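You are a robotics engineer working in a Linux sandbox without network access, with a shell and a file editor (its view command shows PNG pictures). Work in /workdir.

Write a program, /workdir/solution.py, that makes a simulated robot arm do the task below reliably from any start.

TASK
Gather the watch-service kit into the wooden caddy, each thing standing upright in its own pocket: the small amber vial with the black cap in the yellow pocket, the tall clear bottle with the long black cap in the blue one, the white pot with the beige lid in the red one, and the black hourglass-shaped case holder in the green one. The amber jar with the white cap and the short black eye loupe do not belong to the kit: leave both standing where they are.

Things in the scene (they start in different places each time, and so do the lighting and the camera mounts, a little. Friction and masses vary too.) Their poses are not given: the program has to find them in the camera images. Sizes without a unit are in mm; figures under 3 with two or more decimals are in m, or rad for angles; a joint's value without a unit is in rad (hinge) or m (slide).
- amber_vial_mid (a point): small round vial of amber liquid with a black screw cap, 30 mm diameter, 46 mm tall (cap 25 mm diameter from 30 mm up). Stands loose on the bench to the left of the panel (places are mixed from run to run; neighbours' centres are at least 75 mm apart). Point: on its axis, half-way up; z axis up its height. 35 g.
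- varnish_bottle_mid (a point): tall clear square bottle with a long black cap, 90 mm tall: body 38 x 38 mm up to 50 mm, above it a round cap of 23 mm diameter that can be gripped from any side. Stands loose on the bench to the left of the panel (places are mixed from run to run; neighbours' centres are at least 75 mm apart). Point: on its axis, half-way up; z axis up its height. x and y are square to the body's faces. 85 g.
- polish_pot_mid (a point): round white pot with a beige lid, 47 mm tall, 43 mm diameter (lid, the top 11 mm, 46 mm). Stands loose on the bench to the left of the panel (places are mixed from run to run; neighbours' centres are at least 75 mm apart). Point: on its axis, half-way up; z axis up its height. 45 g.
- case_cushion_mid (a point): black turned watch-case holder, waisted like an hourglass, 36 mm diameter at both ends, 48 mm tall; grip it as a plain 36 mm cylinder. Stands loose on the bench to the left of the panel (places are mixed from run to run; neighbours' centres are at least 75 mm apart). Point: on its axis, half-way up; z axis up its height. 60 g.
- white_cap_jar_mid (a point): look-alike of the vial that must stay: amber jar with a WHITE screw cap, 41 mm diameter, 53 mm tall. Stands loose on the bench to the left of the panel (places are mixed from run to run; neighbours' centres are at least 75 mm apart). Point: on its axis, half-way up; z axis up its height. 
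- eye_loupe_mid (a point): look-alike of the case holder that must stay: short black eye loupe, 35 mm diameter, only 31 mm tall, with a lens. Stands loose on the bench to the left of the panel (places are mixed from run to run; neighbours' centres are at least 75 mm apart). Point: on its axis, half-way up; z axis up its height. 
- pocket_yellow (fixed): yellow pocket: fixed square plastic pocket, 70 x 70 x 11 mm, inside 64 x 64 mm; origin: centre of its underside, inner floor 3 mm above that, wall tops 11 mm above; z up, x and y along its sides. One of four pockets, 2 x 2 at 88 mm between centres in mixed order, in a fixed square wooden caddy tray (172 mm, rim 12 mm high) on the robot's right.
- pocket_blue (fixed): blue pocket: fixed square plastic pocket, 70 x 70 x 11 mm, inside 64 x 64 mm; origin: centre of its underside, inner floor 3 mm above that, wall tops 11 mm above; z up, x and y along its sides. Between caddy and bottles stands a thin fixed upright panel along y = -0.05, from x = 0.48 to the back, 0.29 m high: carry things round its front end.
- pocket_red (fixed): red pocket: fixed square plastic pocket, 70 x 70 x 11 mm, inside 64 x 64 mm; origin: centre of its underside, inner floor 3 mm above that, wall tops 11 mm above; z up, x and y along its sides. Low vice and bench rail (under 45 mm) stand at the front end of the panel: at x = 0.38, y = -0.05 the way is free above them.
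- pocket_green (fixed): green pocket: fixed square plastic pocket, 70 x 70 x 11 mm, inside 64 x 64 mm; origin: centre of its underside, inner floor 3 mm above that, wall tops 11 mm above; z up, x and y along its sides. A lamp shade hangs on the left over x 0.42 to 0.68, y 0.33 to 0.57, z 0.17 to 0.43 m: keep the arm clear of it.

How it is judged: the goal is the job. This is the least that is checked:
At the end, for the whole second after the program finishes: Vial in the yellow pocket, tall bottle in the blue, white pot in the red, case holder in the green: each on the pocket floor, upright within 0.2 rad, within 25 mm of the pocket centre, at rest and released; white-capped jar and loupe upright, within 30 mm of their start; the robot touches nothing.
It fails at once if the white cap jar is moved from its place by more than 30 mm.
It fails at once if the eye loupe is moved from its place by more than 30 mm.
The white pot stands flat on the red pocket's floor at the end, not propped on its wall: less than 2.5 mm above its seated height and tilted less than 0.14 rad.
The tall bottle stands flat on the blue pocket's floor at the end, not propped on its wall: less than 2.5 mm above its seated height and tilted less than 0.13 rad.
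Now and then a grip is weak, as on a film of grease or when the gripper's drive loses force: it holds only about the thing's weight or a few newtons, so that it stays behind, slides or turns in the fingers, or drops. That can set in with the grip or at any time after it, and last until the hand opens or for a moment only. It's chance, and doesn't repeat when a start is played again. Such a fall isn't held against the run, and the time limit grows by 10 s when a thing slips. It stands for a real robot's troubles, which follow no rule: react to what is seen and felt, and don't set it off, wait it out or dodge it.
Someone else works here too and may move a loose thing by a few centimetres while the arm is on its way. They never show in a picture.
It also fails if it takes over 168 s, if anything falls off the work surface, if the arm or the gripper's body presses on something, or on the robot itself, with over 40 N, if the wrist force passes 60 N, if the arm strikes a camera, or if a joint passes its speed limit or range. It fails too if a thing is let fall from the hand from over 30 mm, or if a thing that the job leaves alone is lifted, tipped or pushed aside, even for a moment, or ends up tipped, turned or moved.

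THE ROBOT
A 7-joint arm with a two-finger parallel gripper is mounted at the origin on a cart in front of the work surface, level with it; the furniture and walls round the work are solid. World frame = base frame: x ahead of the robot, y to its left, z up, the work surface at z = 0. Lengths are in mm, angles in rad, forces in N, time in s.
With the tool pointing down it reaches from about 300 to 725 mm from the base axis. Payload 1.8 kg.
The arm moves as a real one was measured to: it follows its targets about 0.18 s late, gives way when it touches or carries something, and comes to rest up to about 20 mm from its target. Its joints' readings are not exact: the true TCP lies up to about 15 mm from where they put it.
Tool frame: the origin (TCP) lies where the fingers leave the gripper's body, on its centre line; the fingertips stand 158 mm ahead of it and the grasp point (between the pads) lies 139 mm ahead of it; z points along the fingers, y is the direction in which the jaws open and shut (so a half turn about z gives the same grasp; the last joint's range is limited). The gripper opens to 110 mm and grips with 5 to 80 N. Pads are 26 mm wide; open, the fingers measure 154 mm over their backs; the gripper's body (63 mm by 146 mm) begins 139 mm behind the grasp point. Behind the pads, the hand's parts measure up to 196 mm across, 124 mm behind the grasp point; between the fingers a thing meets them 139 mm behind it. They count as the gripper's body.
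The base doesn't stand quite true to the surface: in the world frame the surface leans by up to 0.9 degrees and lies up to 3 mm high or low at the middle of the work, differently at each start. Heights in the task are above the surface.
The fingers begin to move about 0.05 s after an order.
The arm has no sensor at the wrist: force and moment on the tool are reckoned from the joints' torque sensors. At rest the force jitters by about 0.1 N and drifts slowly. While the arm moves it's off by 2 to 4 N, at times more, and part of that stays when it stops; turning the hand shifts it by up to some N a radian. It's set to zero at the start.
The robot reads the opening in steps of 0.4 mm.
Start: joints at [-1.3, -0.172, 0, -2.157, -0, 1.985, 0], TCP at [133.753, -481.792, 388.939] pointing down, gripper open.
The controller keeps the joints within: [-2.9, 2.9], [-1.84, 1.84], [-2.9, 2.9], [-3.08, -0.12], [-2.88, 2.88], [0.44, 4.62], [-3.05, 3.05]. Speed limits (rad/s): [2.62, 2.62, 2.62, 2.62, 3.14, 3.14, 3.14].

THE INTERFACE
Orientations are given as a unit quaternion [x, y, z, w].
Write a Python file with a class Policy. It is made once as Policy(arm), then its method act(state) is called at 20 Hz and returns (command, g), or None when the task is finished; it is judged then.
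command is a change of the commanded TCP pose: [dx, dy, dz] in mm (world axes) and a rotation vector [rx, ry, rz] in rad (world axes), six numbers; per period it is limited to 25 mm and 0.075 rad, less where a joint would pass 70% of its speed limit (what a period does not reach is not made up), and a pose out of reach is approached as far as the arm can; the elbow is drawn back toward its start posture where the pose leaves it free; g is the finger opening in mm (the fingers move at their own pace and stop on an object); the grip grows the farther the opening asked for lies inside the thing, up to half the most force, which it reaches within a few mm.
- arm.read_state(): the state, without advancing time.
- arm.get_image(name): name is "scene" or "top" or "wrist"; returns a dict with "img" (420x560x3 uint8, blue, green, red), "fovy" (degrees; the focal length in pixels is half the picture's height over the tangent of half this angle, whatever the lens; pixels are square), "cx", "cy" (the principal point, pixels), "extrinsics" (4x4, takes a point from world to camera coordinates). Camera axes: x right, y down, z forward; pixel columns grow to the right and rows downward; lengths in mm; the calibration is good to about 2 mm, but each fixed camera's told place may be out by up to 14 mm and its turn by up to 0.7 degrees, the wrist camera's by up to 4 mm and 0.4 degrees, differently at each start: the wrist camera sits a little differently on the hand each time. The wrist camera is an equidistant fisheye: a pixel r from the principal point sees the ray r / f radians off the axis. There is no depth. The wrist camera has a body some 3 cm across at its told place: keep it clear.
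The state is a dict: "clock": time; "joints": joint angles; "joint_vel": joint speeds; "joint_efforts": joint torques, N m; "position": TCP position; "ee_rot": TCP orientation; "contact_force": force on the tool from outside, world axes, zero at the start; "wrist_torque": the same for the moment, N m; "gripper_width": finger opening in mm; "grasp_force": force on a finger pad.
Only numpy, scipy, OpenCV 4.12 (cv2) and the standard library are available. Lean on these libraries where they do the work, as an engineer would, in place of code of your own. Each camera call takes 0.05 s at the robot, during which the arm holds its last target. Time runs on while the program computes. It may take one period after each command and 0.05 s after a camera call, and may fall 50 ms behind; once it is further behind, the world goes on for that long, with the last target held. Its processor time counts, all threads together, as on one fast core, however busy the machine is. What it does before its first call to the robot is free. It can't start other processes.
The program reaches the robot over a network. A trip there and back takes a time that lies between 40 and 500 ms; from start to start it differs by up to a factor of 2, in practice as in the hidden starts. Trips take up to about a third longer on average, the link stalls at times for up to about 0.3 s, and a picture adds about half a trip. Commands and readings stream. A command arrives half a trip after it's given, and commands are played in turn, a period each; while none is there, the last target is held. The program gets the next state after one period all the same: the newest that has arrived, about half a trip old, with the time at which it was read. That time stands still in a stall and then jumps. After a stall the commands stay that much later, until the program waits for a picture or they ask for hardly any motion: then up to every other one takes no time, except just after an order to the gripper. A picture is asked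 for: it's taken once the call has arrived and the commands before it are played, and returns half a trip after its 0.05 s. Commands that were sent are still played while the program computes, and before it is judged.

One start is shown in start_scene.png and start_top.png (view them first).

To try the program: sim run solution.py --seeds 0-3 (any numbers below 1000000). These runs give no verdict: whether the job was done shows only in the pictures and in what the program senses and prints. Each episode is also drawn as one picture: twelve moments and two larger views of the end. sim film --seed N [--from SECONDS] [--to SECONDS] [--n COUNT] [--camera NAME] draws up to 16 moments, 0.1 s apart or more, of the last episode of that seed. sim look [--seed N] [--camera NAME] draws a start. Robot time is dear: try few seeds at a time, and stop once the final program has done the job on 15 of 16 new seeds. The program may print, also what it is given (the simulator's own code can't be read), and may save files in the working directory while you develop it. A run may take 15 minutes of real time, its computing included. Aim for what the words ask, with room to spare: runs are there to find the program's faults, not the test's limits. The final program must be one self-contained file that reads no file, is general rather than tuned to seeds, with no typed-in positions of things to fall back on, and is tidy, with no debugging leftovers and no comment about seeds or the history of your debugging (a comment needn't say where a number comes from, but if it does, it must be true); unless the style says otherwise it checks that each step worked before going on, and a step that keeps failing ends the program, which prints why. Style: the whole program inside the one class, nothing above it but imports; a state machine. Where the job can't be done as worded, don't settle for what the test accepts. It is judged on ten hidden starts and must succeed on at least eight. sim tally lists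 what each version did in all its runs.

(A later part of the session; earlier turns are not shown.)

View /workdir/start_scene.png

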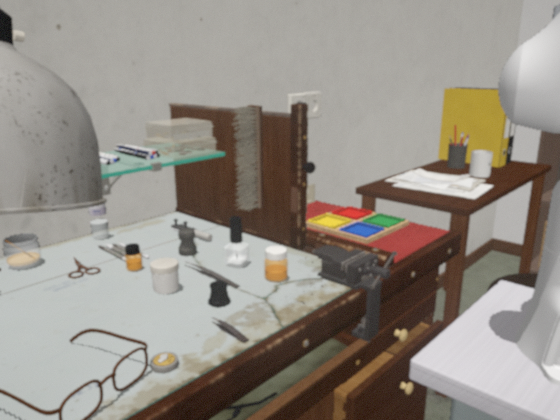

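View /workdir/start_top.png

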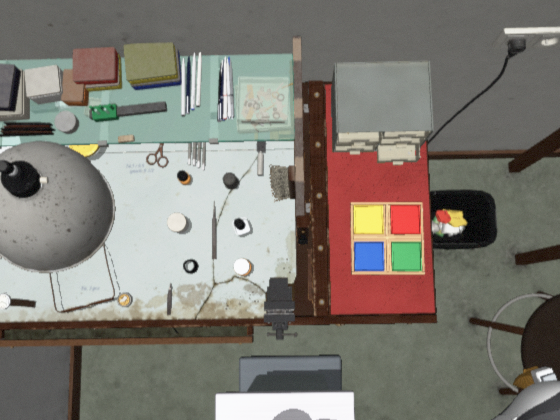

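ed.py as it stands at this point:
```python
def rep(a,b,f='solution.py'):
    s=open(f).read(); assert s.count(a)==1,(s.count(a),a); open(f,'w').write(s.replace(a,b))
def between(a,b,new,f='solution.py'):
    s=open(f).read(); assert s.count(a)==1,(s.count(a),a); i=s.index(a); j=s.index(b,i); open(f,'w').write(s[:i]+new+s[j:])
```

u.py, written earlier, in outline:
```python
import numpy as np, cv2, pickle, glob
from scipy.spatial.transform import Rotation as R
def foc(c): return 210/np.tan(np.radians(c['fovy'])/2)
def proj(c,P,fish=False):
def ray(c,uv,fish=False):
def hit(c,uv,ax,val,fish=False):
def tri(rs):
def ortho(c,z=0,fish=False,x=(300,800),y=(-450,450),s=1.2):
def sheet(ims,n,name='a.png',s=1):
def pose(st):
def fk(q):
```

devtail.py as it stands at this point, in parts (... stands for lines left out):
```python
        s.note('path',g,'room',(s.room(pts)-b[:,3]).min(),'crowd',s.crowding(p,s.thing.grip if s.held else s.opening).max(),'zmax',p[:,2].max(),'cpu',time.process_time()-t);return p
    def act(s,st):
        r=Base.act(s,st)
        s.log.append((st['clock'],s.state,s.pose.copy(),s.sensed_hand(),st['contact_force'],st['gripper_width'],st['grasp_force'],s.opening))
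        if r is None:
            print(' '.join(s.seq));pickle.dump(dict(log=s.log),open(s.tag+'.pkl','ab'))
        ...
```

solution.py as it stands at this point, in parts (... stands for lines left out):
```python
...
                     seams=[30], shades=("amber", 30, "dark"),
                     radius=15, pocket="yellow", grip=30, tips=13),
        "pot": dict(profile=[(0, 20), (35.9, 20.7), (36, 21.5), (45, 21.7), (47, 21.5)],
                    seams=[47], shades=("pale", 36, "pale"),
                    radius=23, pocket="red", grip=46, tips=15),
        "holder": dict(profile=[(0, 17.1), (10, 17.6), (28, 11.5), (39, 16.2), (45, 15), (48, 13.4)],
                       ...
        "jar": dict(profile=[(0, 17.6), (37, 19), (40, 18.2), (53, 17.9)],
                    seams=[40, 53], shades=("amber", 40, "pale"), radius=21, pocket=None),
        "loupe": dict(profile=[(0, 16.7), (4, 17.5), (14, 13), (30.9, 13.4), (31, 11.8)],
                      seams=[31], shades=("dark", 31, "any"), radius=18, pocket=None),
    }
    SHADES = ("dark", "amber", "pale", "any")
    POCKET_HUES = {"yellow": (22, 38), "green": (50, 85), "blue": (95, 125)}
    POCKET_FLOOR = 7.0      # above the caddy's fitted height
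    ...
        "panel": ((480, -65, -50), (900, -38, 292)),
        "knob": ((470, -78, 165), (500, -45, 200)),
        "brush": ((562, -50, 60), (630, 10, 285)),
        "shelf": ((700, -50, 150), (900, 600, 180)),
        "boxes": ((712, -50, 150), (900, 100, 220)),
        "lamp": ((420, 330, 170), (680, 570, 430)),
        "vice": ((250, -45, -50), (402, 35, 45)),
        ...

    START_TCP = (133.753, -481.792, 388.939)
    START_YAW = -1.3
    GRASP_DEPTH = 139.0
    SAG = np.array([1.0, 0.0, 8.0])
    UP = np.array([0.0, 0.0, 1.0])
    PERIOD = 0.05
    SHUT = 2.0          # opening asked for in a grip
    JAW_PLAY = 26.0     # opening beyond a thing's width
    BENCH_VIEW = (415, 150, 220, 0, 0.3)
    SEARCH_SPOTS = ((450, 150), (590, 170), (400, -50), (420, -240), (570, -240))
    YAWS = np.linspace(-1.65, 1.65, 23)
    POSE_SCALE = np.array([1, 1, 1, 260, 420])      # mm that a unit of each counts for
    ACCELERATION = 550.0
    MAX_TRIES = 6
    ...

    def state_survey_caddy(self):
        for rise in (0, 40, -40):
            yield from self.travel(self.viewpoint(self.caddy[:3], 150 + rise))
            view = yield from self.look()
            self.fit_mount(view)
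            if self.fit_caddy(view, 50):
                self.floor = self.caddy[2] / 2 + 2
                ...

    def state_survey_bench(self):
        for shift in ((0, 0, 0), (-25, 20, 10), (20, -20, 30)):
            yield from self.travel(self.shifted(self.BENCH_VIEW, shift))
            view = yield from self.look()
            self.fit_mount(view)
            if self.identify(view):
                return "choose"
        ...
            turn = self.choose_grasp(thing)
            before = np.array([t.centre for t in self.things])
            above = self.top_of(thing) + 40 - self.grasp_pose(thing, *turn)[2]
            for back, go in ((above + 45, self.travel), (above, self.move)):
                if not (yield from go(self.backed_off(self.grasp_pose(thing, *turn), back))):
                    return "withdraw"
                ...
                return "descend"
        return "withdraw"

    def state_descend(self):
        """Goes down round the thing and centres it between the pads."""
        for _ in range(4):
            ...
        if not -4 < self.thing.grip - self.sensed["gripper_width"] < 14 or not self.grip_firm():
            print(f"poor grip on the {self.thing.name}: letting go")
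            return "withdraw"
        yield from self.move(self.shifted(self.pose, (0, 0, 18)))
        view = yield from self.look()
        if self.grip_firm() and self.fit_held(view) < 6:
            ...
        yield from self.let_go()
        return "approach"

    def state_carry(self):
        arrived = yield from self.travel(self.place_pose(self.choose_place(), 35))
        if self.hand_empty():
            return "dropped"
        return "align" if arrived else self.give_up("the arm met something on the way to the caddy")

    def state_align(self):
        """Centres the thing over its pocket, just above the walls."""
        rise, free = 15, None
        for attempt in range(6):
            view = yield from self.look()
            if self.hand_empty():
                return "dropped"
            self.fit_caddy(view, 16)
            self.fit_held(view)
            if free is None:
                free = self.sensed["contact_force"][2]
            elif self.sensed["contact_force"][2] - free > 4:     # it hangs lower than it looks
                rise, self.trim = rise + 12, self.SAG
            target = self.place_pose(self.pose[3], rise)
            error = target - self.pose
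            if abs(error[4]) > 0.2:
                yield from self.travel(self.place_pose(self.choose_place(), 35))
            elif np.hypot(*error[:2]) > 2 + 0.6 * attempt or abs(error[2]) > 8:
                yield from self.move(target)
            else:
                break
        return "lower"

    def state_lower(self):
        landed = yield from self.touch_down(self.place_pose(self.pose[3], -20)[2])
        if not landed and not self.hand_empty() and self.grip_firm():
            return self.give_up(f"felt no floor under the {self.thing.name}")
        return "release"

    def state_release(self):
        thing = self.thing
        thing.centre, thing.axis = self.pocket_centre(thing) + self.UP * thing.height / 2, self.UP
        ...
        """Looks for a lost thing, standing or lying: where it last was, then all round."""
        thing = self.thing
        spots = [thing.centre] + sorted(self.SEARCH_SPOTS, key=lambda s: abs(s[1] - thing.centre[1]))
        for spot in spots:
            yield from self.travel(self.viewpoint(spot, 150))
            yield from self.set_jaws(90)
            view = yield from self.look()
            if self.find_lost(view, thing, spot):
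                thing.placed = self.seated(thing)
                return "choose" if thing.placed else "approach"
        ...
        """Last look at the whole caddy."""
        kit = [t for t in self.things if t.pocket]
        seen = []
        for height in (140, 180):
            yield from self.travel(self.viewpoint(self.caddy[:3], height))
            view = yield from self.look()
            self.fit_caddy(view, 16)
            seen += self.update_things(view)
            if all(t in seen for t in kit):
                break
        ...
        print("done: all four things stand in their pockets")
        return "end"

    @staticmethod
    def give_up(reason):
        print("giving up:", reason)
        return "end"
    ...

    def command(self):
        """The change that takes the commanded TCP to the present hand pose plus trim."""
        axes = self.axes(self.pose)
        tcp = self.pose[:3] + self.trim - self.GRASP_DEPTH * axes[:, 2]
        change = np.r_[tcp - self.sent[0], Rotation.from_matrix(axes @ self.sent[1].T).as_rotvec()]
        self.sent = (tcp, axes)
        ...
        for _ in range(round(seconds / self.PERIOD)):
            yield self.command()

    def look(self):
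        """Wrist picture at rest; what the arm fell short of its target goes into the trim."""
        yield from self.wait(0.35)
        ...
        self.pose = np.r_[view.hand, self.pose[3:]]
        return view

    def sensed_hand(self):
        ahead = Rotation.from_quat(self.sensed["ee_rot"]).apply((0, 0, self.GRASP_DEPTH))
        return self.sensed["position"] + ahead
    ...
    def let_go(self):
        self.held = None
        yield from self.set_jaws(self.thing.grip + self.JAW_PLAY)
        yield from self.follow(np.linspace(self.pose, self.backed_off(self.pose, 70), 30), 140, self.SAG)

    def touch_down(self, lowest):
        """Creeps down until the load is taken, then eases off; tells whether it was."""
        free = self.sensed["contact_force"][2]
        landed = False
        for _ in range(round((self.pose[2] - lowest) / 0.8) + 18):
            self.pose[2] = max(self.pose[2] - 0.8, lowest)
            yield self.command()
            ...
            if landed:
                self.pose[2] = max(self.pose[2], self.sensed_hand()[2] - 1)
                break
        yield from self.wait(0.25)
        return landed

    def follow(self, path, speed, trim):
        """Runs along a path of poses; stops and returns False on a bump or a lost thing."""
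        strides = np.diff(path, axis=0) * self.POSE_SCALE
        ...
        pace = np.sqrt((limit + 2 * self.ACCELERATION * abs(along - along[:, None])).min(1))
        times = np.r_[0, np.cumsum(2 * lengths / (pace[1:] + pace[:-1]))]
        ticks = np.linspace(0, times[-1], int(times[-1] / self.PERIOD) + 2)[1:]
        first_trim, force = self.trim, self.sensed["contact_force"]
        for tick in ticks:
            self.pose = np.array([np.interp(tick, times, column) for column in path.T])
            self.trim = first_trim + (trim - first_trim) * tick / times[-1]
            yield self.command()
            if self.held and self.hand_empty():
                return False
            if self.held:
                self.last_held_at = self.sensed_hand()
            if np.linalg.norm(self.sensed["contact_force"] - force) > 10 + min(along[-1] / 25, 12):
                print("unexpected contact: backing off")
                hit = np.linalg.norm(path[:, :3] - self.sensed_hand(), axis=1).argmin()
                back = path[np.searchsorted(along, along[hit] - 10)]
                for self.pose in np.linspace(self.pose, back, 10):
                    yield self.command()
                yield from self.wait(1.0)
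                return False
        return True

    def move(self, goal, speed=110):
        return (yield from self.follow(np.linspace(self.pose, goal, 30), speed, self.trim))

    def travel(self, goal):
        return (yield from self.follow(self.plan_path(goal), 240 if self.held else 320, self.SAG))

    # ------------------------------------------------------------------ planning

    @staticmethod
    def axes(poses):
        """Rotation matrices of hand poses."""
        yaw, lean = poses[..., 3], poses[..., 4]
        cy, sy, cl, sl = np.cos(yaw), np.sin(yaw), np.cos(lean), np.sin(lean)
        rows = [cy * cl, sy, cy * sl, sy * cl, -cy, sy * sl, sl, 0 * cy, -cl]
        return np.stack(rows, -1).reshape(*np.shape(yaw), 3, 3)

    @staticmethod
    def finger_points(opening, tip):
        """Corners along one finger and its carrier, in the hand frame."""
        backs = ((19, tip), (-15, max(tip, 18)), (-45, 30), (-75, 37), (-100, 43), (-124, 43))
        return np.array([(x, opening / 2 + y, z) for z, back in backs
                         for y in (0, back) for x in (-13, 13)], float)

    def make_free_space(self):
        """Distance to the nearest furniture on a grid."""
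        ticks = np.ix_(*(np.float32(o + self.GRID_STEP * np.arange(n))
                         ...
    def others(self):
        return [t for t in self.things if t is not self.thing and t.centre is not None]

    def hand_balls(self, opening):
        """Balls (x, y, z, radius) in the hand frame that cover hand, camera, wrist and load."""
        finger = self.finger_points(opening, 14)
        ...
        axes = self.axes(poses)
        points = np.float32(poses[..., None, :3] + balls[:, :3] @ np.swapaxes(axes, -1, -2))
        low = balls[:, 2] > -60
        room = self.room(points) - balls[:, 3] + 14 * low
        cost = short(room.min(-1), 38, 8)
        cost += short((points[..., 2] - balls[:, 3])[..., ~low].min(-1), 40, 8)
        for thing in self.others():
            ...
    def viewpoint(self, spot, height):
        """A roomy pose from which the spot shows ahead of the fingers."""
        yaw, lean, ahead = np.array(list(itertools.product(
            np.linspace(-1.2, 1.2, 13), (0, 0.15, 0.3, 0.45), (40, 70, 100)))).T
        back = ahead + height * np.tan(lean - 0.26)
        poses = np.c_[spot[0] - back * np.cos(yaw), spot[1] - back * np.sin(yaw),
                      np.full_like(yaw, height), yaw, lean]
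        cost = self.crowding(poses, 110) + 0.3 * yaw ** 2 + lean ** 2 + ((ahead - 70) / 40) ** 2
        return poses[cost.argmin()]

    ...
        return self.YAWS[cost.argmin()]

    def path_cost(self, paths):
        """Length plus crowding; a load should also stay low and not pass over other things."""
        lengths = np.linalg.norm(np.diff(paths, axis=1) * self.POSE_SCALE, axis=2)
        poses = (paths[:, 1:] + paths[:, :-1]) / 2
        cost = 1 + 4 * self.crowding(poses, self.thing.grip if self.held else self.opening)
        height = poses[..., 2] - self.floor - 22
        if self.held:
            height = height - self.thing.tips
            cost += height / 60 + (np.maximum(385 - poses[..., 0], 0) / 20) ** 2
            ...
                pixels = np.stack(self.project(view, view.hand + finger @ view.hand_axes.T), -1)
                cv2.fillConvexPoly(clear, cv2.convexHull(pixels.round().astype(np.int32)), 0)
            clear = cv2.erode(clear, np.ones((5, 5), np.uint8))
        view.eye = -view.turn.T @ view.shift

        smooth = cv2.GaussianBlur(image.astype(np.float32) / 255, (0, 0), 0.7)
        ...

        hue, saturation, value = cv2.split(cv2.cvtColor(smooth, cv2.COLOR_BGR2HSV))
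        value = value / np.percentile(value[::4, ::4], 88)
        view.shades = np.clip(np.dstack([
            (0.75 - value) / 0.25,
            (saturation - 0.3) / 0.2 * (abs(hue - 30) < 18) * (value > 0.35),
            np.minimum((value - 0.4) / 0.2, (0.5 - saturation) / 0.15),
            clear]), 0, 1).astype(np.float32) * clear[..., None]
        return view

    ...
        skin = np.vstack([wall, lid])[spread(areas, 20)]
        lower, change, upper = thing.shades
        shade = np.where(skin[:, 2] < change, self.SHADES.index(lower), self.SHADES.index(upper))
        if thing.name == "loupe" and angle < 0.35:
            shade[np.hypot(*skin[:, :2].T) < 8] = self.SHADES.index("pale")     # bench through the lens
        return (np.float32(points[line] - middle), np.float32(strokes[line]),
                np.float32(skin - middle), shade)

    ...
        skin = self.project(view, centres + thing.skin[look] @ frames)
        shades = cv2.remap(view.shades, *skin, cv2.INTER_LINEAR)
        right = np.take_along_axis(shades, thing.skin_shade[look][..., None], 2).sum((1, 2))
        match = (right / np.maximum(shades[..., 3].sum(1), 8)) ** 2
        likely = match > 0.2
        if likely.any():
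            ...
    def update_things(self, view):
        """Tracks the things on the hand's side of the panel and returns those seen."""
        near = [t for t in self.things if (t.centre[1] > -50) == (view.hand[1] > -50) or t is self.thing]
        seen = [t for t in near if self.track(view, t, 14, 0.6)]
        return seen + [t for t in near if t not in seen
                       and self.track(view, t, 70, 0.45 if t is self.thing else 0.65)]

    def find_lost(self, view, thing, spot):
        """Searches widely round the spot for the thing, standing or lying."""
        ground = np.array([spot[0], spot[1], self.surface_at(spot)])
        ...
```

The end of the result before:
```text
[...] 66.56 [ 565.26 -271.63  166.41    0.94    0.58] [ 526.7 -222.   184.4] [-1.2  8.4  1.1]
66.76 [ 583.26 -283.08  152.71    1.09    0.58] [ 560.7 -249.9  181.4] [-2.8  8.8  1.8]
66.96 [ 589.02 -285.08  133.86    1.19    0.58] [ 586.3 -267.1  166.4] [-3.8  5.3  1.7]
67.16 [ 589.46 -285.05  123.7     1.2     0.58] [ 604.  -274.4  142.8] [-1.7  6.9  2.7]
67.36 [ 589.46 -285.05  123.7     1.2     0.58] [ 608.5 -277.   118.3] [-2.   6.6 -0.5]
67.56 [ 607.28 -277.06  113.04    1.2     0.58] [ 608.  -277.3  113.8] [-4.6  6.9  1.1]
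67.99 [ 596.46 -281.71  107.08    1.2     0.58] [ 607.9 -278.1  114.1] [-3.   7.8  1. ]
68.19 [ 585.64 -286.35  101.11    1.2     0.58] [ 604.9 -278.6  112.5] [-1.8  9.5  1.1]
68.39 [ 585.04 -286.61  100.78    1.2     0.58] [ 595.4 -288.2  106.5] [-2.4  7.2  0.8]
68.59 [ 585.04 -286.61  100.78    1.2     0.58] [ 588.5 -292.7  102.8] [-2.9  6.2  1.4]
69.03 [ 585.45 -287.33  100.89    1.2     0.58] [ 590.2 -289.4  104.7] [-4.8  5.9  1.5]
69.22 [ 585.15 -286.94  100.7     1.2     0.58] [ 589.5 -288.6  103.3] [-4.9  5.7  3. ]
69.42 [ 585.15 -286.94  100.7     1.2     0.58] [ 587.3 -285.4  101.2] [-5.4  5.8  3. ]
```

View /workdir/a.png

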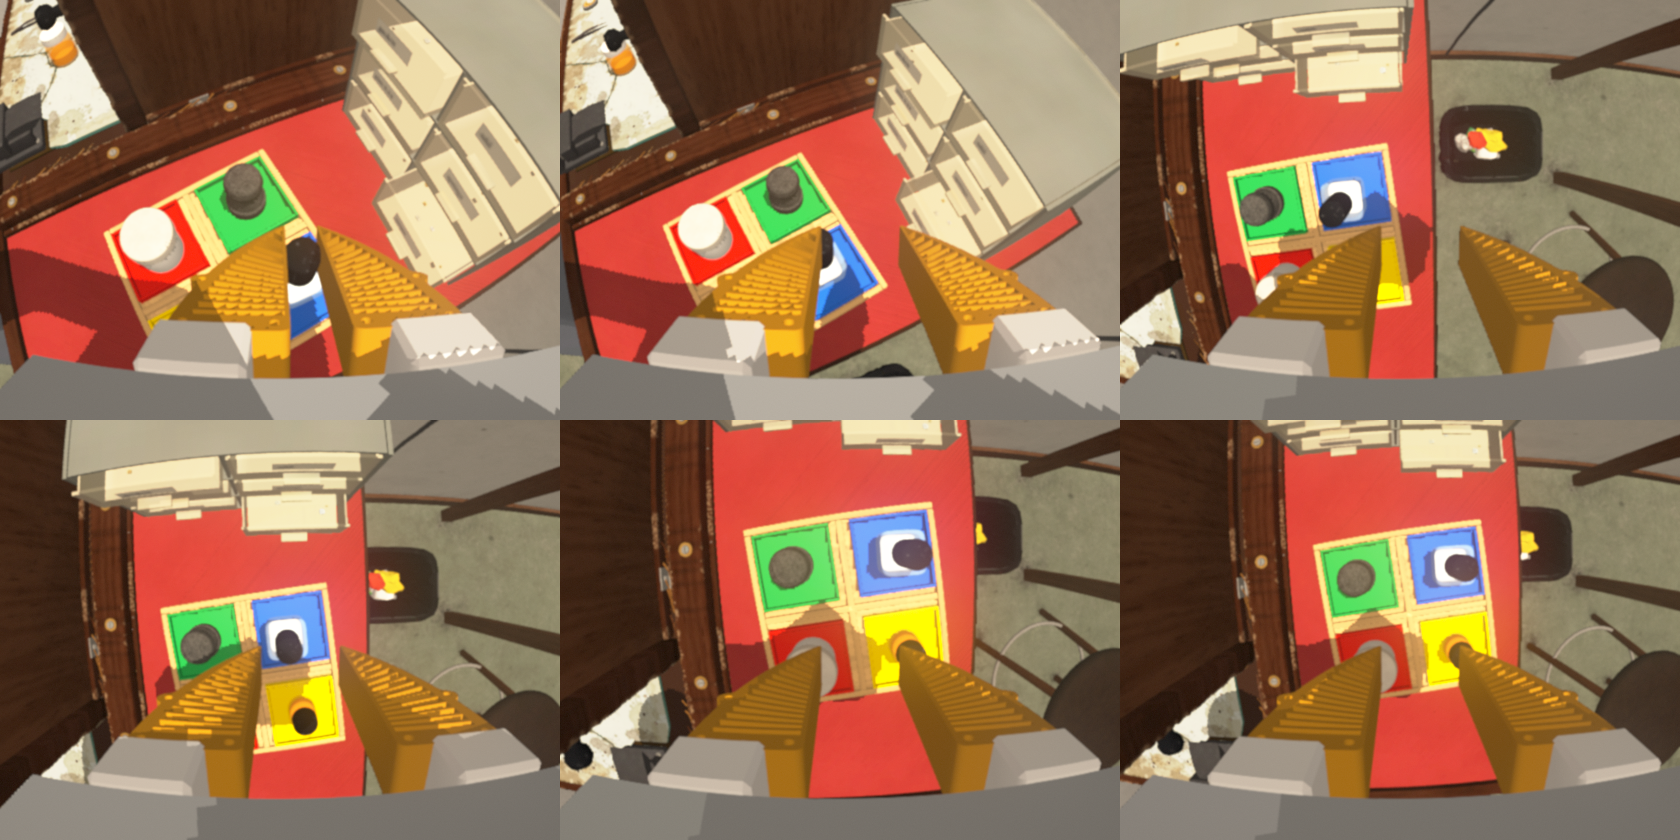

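```bash
cd /workdir; python3 - <<'E'
from ed import *
rep("    GRASP_DEPTH = 139.0\n",'''    GRASP_DEPTH = 139.0
    # Modified Denavit-Hartenberg links: length, offset, twist in quarter turns.
    LINKS = ((0, 333, 0), (0, 0, -1), (0, 316, 1), (82.5, 0, 1), (-82.5, 384, -1), (0, 0, 1),
             (88, 190.5, 1))
    JOINT_RANGE = np.array([(-2.9, -1.84, -2.9, -3.08, -2.88, 0.44, -3.05),
                            (2.9, 1.84, 2.9, -0.12, 2.88, 4.62, 3.05)])
    JOINT_SPEED = np.array([2.62] * 4 + [3.14] * 3)
    ELBOW_PULL = 0.7    # 1/s, with which the controller draws joint 3 back to zero
''')
between("    def follow(self","        first_trim, force",'''    def pace(self, path, speed):
        """One pose per period, slowed until no joint hurries and the elbow keeps its posture."""
        strides = np.diff(path, axis=0) * self.POSE_SCALE
        lengths = np.linalg.norm(strides, axis=1) + 1e-6
        bends = np.linalg.norm(np.diff(strides / lengths[:, None], axis=0), axis=1) / lengths[1:]
        limit = np.r_[0, np.minimum(speed ** 2, self.ACCELERATION / (bends + 1e-9)), 0]
        along = np.r_[0, np.cumsum(lengths)]
        speeds = np.sqrt((limit + 2 * self.ACCELERATION * abs(along - along[:, None])).min(1))
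        times = np.r_[0, np.cumsum(2 * lengths / (speeds[1:] + speeds[:-1]))]
        for slowing in (1, 1.3, 1.7, 2.3, 3):
            ticks = np.linspace(0, times[-1], int(slowing * times[-1] / self.PERIOD) + 2)
            poses = np.stack([np.interp(ticks, times, column) for column in path.T], 1)
            joints = self.predict_joints(poses[None], np.full((1, len(ticks)), self.PERIOD))[0]
            haste = (abs(np.diff(joints, axis=0)) / self.JOINT_SPEED).max() / self.PERIOD
            if haste < 0.5 and abs(joints[:, 2]).max() < max(0.8, abs(joints[0, 2]) + 0.1):
                break
        self.note("pace", slowing, haste, abs(joints[:, 2]).max(), joints[-1])
        return poses

    def follow(self, path, speed, trim, ease=300):
        """Runs along a path, taking on `trim` over the first `ease` mm.

        Stops and returns False if the hand bumps, strays or loses its load.
        """
        poses = self.pace(path, speed)
        along = np.r_[0, np.cumsum(np.linalg.norm(np.diff(poses[:, :3], axis=0), axis=1) + 1e-6)]
''')
between("        first_trim, force","    # ------------------------------------------------------------------ planning",'''        first_trim, force = self.trim, self.sensed["contact_force"]
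        for k in range(1, len(poses)):
            self.pose = poses[k].copy()
            self.trim = first_trim + (trim - first_trim) * min(along[k] / min(ease, along[-1]), 1)
            yield self.command()
            if self.held and self.hand_empty():
                return False
            if self.held:
                self.last_held_at = self.sensed_hand()
            apart = np.linalg.norm(poses[:k + 1, :3] - self.sensed_hand(), axis=1)
            push = np.linalg.norm(self.sensed["contact_force"] - force)
            if push > 10 + min(along[k] / 40, 8) or apart.min() > 30:
                print("the hand is pushed or off its path: backing up")
                back = np.searchsorted(along, along[apart.argmin()] - 15, "right") - 1
                for pose in poses[max(back, 0):k][::-1]:
                    self.pose = pose.copy()
                    yield self.command()
                yield from self.look(rebase=True)
                return False
        return True

    def move(self, goal, speed=110):
        return (yield from self.follow(np.linspace(self.pose, goal, 30), speed, self.trim))

    def rise(self, goal):
        """Straight move up, offsetting the outward swing that joint friction gives it."""
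        outward = np.r_[goal[:2], 0] / np.hypot(*goal[:2])
        trim = self.trim - 8 * outward + 3 * self.UP
        return (yield from self.follow(np.linspace(self.pose, goal, 30), 140, trim, 20))

    def travel(self, goal):
        """Planned move and a look from the goal; None if it was not reached."""
        for _ in range(3):
            if (yield from self.follow(self.plan_path(goal), self.speed(), self.SAG)):
                return (yield from self.look(rebase=True))
            if self.held and self.hand_empty():
                break
        return None

    def speed(self):
        return 240 if self.held else 300

''')
between("    def look(self","    def sensed_hand",'''    def look(self, rebase=False):
        """Wrist picture at rest; what the arm fell short of its target goes into the trim.

        With `rebase`, a shortfall too large for friction is put down to commands that
        the controller cut short, and the record of what was sent is corrected.
        """
        yield from self.wait(0.35)
        shot = self.arm.get_image("wrist")
        self.sensed = self.arm.read_state()
        view = self.make_view(shot, True)
        self.trim = self.trim + self.pose[:3] - view.hand
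        self.pose = np.r_[view.hand, self.pose[3:]]
        askew = Rotation.from_matrix(view.hand_axes @ self.sent[1].T).magnitude() > 0.06
        if rebase and (askew or np.linalg.norm(self.trim - self.SAG) > 14):
            self.note("REBASE", askew, self.trim)
            axes, self.trim = view.hand_axes if askew else self.sent[1], self.SAG
            self.sent = (view.hand + self.trim - self.GRASP_DEPTH * axes[:, 2], axes)
        return view

''')
between("        axes = self.axes(self.pose)\n        tcp","    def wait(",'''        turn = Rotation.from_matrix(self.axes(self.pose) @ self.sent[1].T).as_rotvec()
        turn *= min(1, 0.06 / (np.linalg.norm(turn * (2, 2, 1)) + 1e-9))
        axes = Rotation.from_rotvec(turn).as_matrix() @ self.sent[1]
        tcp = self.pose[:3] + self.trim - self.GRASP_DEPTH * axes[:, 2]
        change = np.r_[tcp - self.sent[0], turn]
        self.sent = (tcp, axes)
        return change

''')
rep("260, 420])","260, 520])")
rep("yield from self.follow(np.linspace(self.pose, self.backed_off(self.pose, 70), 30), 140, self.SAG)","yield from self.rise(self.backed_off(self.pose, np.clip(200 - self.pose[2], 5, 75)))")
rep("yield from self.move(self.shifted(self.pose, (0, 0, 18)))","yield from self.rise(self.shifted(self.pose, (0, 0, 17)))")
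rep('''    def hand_balls(''','''    def predict_joints(self, paths, durations):
        """Joint angles that the controller will choose along each path, from the present ones."""
        goal_axes = self.axes(paths)
        goals = paths[..., :3] - self.GRASP_DEPTH * goal_axes[..., 2]
        joints = np.tile(self.sensed["joints"], (len(paths), 1))
        length, offset, twist = np.array(self.LINKS).T
        flat = 1 - abs(twist)
        links = np.zeros((len(paths), 7, 4, 4))
        links[..., 3] = np.c_[length, -offset * twist, offset * flat, np.ones(7)]
        links[..., 1:3, 2] = np.c_[-twist, flat]
        result = []
        for k in range(paths.shape[1]):
            cos, sin = np.cos(joints), np.sin(joints)
            links[..., :3, 0] = np.stack([cos, sin * flat, sin * twist], -1)
            links[..., :3, 1] = np.stack([-sin, cos * flat, cos * twist], -1)
            frames = np.stack(list(itertools.accumulate(links.swapaxes(0, 1), np.matmul)), 1)
            pivots, hinges = frames[..., :3, 3] / 1000, frames[..., :3, 2]
            columns = np.concatenate([np.cross(hinges, pivots[:, 6:] - pivots), hinges], 2)
            jacobian = columns.swapaxes(1, 2)
            turn = np.cross(frames[:, 6, :3, :3], goal_axes[:, k], axis=1).sum(2) / 2
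            pull = -self.ELBOW_PULL * durations[:, k] * joints[:, 2]
            error = np.c_[goals[:, k] / 1000 - pivots[:, 6], turn] - columns[:, 2] * pull[:, None]
            step = columns @ np.linalg.solve(jacobian @ columns + 1e-4 * np.eye(6), error[..., None])
            joints = joints + step[..., 0]
            joints[:, 2] += pull
            result.append(joints)
        return np.stack(result, 1)

    def hand_balls(''')
rep('''        height = poses[..., 2] - self.floor - 22
''','''        joints = self.predict_joints(paths, np.pad(lengths, ((0, 0), (1, 0))) / self.speed())[:, 1:]
        spare = np.minimum(joints - self.JOINT_RANGE[0], self.JOINT_RANGE[1] - joints).min(2)
        cost += (np.maximum(0.15 - spare, 0) / 0.02) ** 2
        cost += (np.maximum(abs(joints[..., 2]) - 0.5, 0) / 0.15) ** 2   # shoulder singularity
        height = poses[..., 2] - self.floor - 22
''')
rep('"""Length plus crowding; a load should also stay low and not pass over other things."""','"""Length, crowding and posture; a load should stay low and not pass over other things."""')
rep("short(room.min(-1), 38, 8)","short(room.min(-1), 36, 7)")
rep("balls[:, 3] + 14 * low","balls[:, 3] + 13 * low")
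rep('((700, -50, 150), (900, 600, 180))','((708, -50, 150), (900, 600, 180))')
rep('((712, -50, 150)','((718, -50, 150)')
# states use travel's view
rep('''            yield from self.travel(self.viewpoint(self.caddy[:3], 150 + rise))
            view = yield from self.look()
''','''            view = yield from self.travel(self.viewpoint(self.caddy[:3], 150 + rise))
            if view is None:
                return "blocked"
''')
rep('''            yield from self.travel(self.shifted(self.BENCH_VIEW, shift))
            view = yield from self.look()
''','''            view = yield from self.travel(self.shifted(self.BENCH_VIEW, shift))
            if view is None:
                return "blocked"
''')
between("            for back, go in","    def state_descend",'''            view = yield from self.travel(self.backed_off(self.grasp_pose(thing, *turn), above + 45))
            if view is None:
                return "blocked"
            if thing not in self.update_things(view):
                return "search"
            if self.moved_since(before):
                continue
            if not (yield from self.move(self.backed_off(self.grasp_pose(thing, *turn), above))):
                break
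            if thing not in self.update_things((yield from self.look())):
                return "search"
            if not self.moved_since(before):
                self.grasp = self.grasp_pose(thing, *turn)
                return "descend"
        return "withdraw"

''')
between("    def state_carry","    def state_release",'''    def state_carry(self):
        """Takes the thing to its pocket and centres it there, just above the walls."""
        view = yield from self.travel(self.place_pose(self.choose_place(), 38))
        rise, free = 18, self.sensed["contact_force"][2]
        for attempt in range(8):
            if self.hand_empty():
                return "dropped"
            if view is None:
                return "blocked"
            self.fit_caddy(view, 16)
            self.fit_held(view)
            if self.sensed["contact_force"][2] - free > 4.5:    # it hangs lower than it looks
                rise, self.trim = rise + 12, self.SAG
            target = self.place_pose(self.pose[3], rise)
            error = target - self.pose
            if abs(error[4]) > 0.2:
                view = yield from self.travel(self.place_pose(self.choose_place(), 38))
                free = self.sensed["contact_force"][2]
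            elif np.hypot(*error[:2]) > 2 + 0.6 * attempt or abs(error[2]) > 8:
                yield from self.move(target)
                view = yield from self.look()
            else:
                return "lower"
        return self.give_up(f"cannot centre the {self.thing.name} over its pocket")

    def state_lower(self):
        landed = yield from self.touch_down(self.place_pose(self.pose[3], -16)[2])
        if not landed and self.grip_firm():
            return self.give_up(f"felt no floor under the {self.thing.name}")
        return "release"

''')
rep('''            yield from self.travel(self.viewpoint(spot, 150))
            yield from self.set_jaws(90)
            view = yield from self.look()
''','''            view = yield from self.travel(self.viewpoint(spot, 150))
            if view is None:
                return "blocked"
''')
rep('''        for spot in spots:
''','''        self.opening = 90.0
        for spot in spots:
''')
rep('''        for height in (140, 180):
            yield from self.travel(self.viewpoint(self.caddy[:3], height))
            view = yield from self.look()
''','''        for height in (140, 180):
            view = yield from self.travel(self.viewpoint(self.caddy[:3], height))
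            if view is None:
                return "blocked"
''')
rep('''    @staticmethod
    def give_up''','''    def state_blocked(self):
        return self.give_up("the arm keeps meeting something on its way")

    @staticmethod
    def give_up''')
rep("(40, 70, 100)))).T","(45, 80, 115)))).T")
rep("((ahead - 70) / 40) ** 2","((ahead - 115) / 50) ** 2")
between("        for _ in range(round((self.pose[2] - lowest)","        yield from self.wait(0.25)",'''        while not landed and self.sensed_hand()[2] > lowest and self.pose[2] > lowest - 30:
            self.pose[2] -= 0.8
            yield self.command()
            landed = self.sensed["contact_force"][2] - free > 4.5
        eased = np.r_[self.pose[:2], max(self.pose[2], self.sensed_hand()[2] - 3), self.pose[3:]]
        for self.pose in np.linspace(self.pose, eased, 4)[1:]:
            yield self.command()
''')
rep('''    def find_lost(''','''    def moved_since(self, centres):
        return np.abs([t.centre for t in self.things] - centres).max() > 18

    def find_lost(''')
between("        seen = [t for t in near if self.track","    def moved_since",'''        return [t for t in near if self.track(view, t, 14, 0.6) or self.track(view, t, 70, 0.65)
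                or t is self.thing and self.track(view, t, 14)]

''')
# colours
rep('shades=("pale", 36, "pale")','shades=("pale", 36, "beige")')
rep('SHADES = ("dark", "amber", "pale", "any")','SHADES = ("dark", "amber", "pale", "beige")')
rep('shades=("dark", 31, "any")','shades=("dark", 31, "dark")')
rep("tips=58","tips=60")
rep('''            np.minimum((value - 0.4) / 0.2, (0.5 - saturation) / 0.15),
            clear]), 0, 1)''','''            pale,
            np.minimum(pale, np.maximum(0.8, (65 - (hue + 60) % 360 + 60) / 15))]), 0, 1)''')
rep("(65 - (hue + 60) % 360 + 60)","(125 - (hue + 60) % 360)")
rep("        view.shades = np.clip","        pale = np.minimum((value - 0.25) / 0.17, (0.55 - saturation) / 0.15)\n        view.shades = np.clip")
rep("        view.eye = -view","        view.clear = clear\n        view.eye = -view")
rep("np.maximum(shades[..., 3].sum(1), 8)","np.maximum(cv2.remap(view.clear, *skin, cv2.INTER_LINEAR).sum(1), 8)")
rep('''        if thing.name == "loupe" and angle < 0.35:
            shade[np.hypot(*skin[:, :2].T) < 8] = self.SHADES.index("pale")     # bench through the lens
''','''        if thing.name == "loupe":       # the bench shows through its lens
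            beyond = skin - sight(skin) * skin[:, 2:] / sight(skin)[:, 2:]
            through = (np.hypot(*skin[:, :2].T) < 11) & (np.hypot(*beyond[:, :2].T) < 12)
            shade[through] = self.SHADES.index("pale")
''')
rep("l[5]","l[5]",'u.py') if 0 else None
rep("st['grasp_force'],s.opening))","st['grasp_force'],s.opening,st['joints']))",'devtail.py')
E
cat > t4.py <<'E'
from u import *
import time
exec(open('solution.py').read())
P=Policy(None)
for tag,pairs in (('1361',[(28,29),(29,31),(32,33),(12,13)]),('1363',[(19,20),(20,22)])):
  rec,log=load(tag)
  for a,b in pairs:
    P.sensed=rec[a]['st'];ps=np.array([l[2] for r in rec[a+1:b+1] for l in r['log']]);J=P.predict_joints(ps[None],np.full((1,len(ps)),.05))[0]
    print(J[-1],rec[b]['st']['joints'],(abs(np.diff(J,axis=0))/P.JOINT_SPEED).max()*20)
rng=np.random.default_rng(1)
sites=np.array([(445,95),(445,220),(550,90),(550,225),(660,85),(660,220)])
def room(p,o):
    b=P.hand_balls(o);pts=p[:,None,:3]+b[:,:3]@np.swapaxes(P.axes(p),-1,-2);r=P.room(pts)-b[:,3]
    g=min((np.maximum(np.linalg.norm(pts[...,:2]-t.centre[:2],axis=2)-t.radius,pts[...,2]-P.top_of(t))-b[:,3]).min() for t in P.others())
    return r.min(),g
def run(path,sp,rest=10):
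    ps=P.pace(path,sp);n=len(ps);ps=np.vstack([ps]+[ps[-1]]*rest);J=P.predict_joints(ps[None],np.full((1,len(ps)),.05))[0];P.sensed={'joints':J[-1]};P.pose=ps[-1]
    return np.array([n/20,abs(J[:,2]).max(),(abs(np.diff(J,axis=0))/P.JOINT_SPEED).max()*20,J[:,3].min(),*room(ps,P.thing.grip if P.held else P.opening)])
def job(t):
    P.thing=t;P.held=None;P.opening=t.grip+26;turn=P.choose_grasp(t);g=P.grasp_pose(t,*turn)
    t0=time.time();a=run(P.plan_path(P.backed_off(g,95)),300);cpu=time.time()-t0
    run(np.linspace(P.pose,P.backed_off(g,50),30),110);d=run(np.linspace(P.pose,g,30),80,30)
    P.held=SimpleNamespace(offset=(t.centre-g[:3])@P.axes(g),level=P.level_for(t,*g[3:]),twist=rng.uniform(0,2));run(np.linspace(g,P.shifted(g,(0,0,15)),30),100)
    c=run(P.plan_path(P.place_pose(P.choose_place(),38)),240,70);py=P.pose[3:]
    P.held=None;t.centre=P.pocket_centre(t)+P.UP*t.height/2;t.axis=P.UP;run(np.linspace(P.pose,P.backed_off(P.pose,40),30),140)
    print('%6s'%t.name,g.round(2),a.round(2),d[[1,4,5]].round(2),'|',py.round(2),c.round(2),round(cpu,2))
def reset():
  P.caddy=np.array([rng.uniform(515,545),rng.uniform(-260,-240),-3,rng.uniform(-.1,.1)]);P.pockets=dict(zip(rng.permutation(['yellow','green','blue','red']),np.array([(44,44,0),(44,-44,0),(-44,44,0),(-44,-44,0.)])))
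  for t,s in zip(P.things,rng.permutation(sites)): t.centre=np.array([*(s+rng.uniform(-1,1,2)*(10,22)),t.height/2])
  P.pose=np.array(P.BENCH_VIEW,float);P.sensed={'joints':np.array([-0.03,-0.63,0.43,-2.67,0.22,2.35,0.21])}
np.set_printoptions(linewidth=220)
if __name__=='__main__':
 for ep in range(7):
  reset()
  for t in sorted(P.things[:4],key=lambda t:t.centre[0]+.3*t.centre[1]): job(t)
E
OMP_NUM_THREADS=1 python3 t4.py
```

```text
[-1.283 -0.439  1.588 -2.345 -0.123  2.706  1.089] [-1.247 -0.388  1.549 -2.359 -0.147  2.711  1.078] 0.5645231317747679
[-1.782 -0.624  2.049 -2.275  0.154  2.923  0.905] [-1.82  -0.58   2.069 -2.258  0.058  2.888  0.971] 0.23954549982716017
[-0.312  0.625 -0.494 -1.53   0.827  1.74  -2.256] [-0.374  0.611 -0.375 -1.553  0.803  1.833 -2.16 ] 1.0368256596199823
[-0.197 -0.011  0.44  -2.319 -0.243  2.405  1.166] [-0.24  -0.012  0.477 -2.323 -0.215  2.407  1.126] 0.4270229688323065
[-1.57  -0.445  1.88  -2.303 -0.221  2.779  1.21 ] [-1.507 -0.377  1.817 -2.345 -0.26   2.763  1.21 ] 1.1553684926600751
[-1.883 -0.711  2.179 -2.216  0.186  2.965  0.938] [-1.927 -0.67   2.205 -2.198  0.118  2.928  0.962] 0.22205876816119108
holder [450.77 211.34  33.     0.     0.  ] [ 1.4   0.45  0.32 -2.7  44.   63.  ] [ 0.21 44.   50.59] | [0.3 0. ] [ 3.4   0.41  0.35 -2.76 25.   37.06] 0.2
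bottle [548.18  92.18  80.2   -0.6    0.1 ] [ 2.7   0.42  0.43 -2.64 37.11 44.  ] [ 0.2  43.68 55.53] | [0.  0.1] [ 3.25  0.48  0.32 -2.7  24.03 40.88] 0.21
  vial [540.55 236.15  34.2    0.75   0.2 ] [ 2.7   0.31  0.28 -2.76 36.44 48.  ] [ 0.15 36.   55.58] | [0.  0.2] [ 3.6   0.38  0.29 -2.9  28.   33.17] 0.21
   pot [660.76  77.51  38.02  -0.75   0.6 ] [ 4.25  0.48  0.39 -2.81 26.   29.58] [ 0.15 24.41 29.78] | [-0.3  0.6] [11.3   1.68  3.14 -2.83 16.97 18.66] 0.22
bottle [445.32  78.1   79.     0.     0.  ] [  1.4    0.44   0.22  -2.7   48.5  108.  ] [ 0.12 33.67 71.12] | [0.45 0.  ] [ 2.8   0.32  0.25 -2.61 22.54 63.14] 0.19
   pot [552.26 108.36  35.2   -0.75   0.1 ] [ 2.65  0.48  0.42 -2.63 38.16 36.72] [ 0.22 35.54 52.32] | [0.  0.1] [ 3.15  0.38  0.31 -2.82 24.04 30.15] 0.2
holder [540.79 226.26  34.2    0.75   0.1 ] [ 2.9   0.3   0.37 -2.76 35.61 27.48] [ 0.14 36.   32.56] | [0.75 0.1 ] [ 3.6   0.36  0.35 -2.82 22.52 24.69] 0.21
  vial [662.47  97.17  35.56  -0.45   0.4 ] [ 3.15  0.55  0.44 -2.72 26.17 29.1 ] [ 0.21 32.   18.95] | [1.35 0.4 ] [ 8.85  0.35  0.39 -2.89 17.71 32.95] 0.22
holder [440.48 198.31  33.    -0.6    0.  ] [ 1.6   0.49  0.28 -2.7  52.   56.  ] [ 0.24 52.   26.57] | [0. 0.] [ 3.1   0.41  0.29 -2.71 35.6  35.62] 0.21
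   pot [557.53  88.76  36.2   -0.6    0.2 ] [ 2.4   0.45  0.37 -2.74 36.01 44.  ] [ 0.21 38.13 46.72] | [0.  0.2] [ 3.1   0.47  0.35 -2.81 30.67 22.76] 0.21
bottle [653.83  66.59  83.02  -0.75   0.6 ] [ 3.1   0.49  0.42 -2.76 23.09 46.  ] [ 0.2  18.44 84.59] | [-0.15  0.6 ] [11.75  0.31  0.6  -2.81 18.92 29.9 ] 0.22
  vial [667.1  235.9   35.56   0.3    0.4 ] [ 3.15  0.51  0.34 -2.81 25.08 48.  ] [ 0.2 32.  62.3] | [0.6 0.4] [ 3.8   0.4   0.35 -2.9  21.06 28.1 ] 0.21
  vial [452.71 102.06  32.     0.     0.  ] [ 1.35  0.44  0.27 -2.7  68.   55.35] [ 0.14 44.52 42.  ] | [0. 0.] [ 3.05  0.29  0.34 -2.69 29.38 56.27] 0.2
bottle [453.38 234.38  79.    -1.2    0.  ] [ 3.1   0.51  0.39 -2.69 35.9  45.  ] [ 0.26 36.   27.94] | [0.3 0. ] [ 3.5   0.51  0.31 -2.63 20.54 40.27] 0.2
holder [544.23 104.58  34.2   -0.75   0.1 ] [ 2.5   0.47  0.41 -2.62 37.07 48.  ] [ 0.22 35.1  50.26] | [-0.45  0.1 ] [ 3.    0.34  0.31 -2.8  29.54 37.99] 0.2
   pot [544.91 236.81  36.2    0.75   0.2 ] [ 2.95  0.2   0.32 -2.75 32.56 31.81] [ 0.1  36.   44.29] | [-0.75  0.2 ] [ 3.4   0.22  0.27 -2.85 23.62 28.32] 0.2
holder [438.93 116.83  33.     0.     0.  ] [ 1.3   0.44  0.27 -2.7  75.35 63.  ] [ 0.16 38.13 40.99] | [0. 0.] [ 2.9   0.3   0.33 -2.69 22.27 53.96] 0.19
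  vial [447.64 233.65  34.2    0.75   0.2 ] [ 2.75  0.31  0.4  -2.75 36.88 44.  ] [ 0.17 40.   41.03] | [0.  0.2] [ 3.2   0.37  0.31 -2.86 22.36 38.83] 0.2
bottle [548.62 241.16  81.99   0.6    0.3 ] [ 2.65  0.32  0.32 -2.75 22.23 43.  ] [ 0.16 36.   49.37] | [-0.3  0.3] [ 3.3   0.4   0.22 -2.86 18.42 38.85] 0.2
   pot [656.84  86.92  37.91  -0.6    0.5 ] [ 4.1   0.48  0.4  -2.79 30.   40.54] [ 0.14 28.   26.46] | [-0.6  0.5] [ 3.95  0.42  0.31 -2.83 22.36 20.94] 0.21
   pot [441.26  98.37  34.     0.75   0.  ] [ 1.65  0.44  0.31 -2.7  61.19 39.18] [ 0.06 60.37 33.76] | [0. 0.] [ 2.85  0.28  0.25 -2.72 25.27 37.13] 0.2
bottle [437.19 206.94  79.     0.     0.  ] [ 2.5   0.43  0.33 -2.61 38.49 46.  ] [ 0.22 52.   84.74] | [0.6 0. ] [ 3.4   0.4   0.32 -2.64 21.17 30.81] 0.2
holder [559.43 102.09  33.     1.2    0.  ] [ 2.9   0.28  0.39 -2.75 36.   48.  ] [ 0.12 36.   32.  ] | [-0.9  0. ] [ 4.05  0.21  0.27 -2.72 25.79 30.92] 0.2
  vial [655.68  76.82  35.91  -0.75   0.5 ] [ 3.05  0.5   0.4  -2.8  33.29 32.02] [ 0.19 32.   64.49] | [0.9 0.5] [ 9.15  0.76  0.34 -2.91  8.   33.84] 0.2
bottle [443.03  85.99  79.     0.     0.  ] [  1.35   0.44   0.21  -2.7   55.86 108.  ] [ 0.13 35.3  55.03] | [0.15 0.  ] [ 2.75  0.32  0.24 -2.64 22.   68.  ] 0.19
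   pot [449.67 206.26  34.     0.     0.  ] [ 2.45  0.45  0.28 -2.64 37.95 48.  ] [ 0.23 44.   75.71] | [0.15 0.  ] [ 3.35  0.35  0.32 -2.68 30.2  24.81] 0.2
  vial [666.94  68.48  36.02  -0.75   0.6 ] [ 3.4   0.52  0.47 -2.79 25.61 29.77] [ 0.18 24.74 40.38] | [-0.15  0.6 ] [11.6   0.63  1.49 -2.84 20.   25.65] 0.2
holder [657.85 208.2   35.2    0.     0.2 ] [ 8.5   0.43  0.48 -2.87 22.   18.16] [ 0.06 46.88 62.8 ] | [-0.9  0.2] [ 3.85  0.3   0.29 -2.87 25.   24.67] 0.25
```

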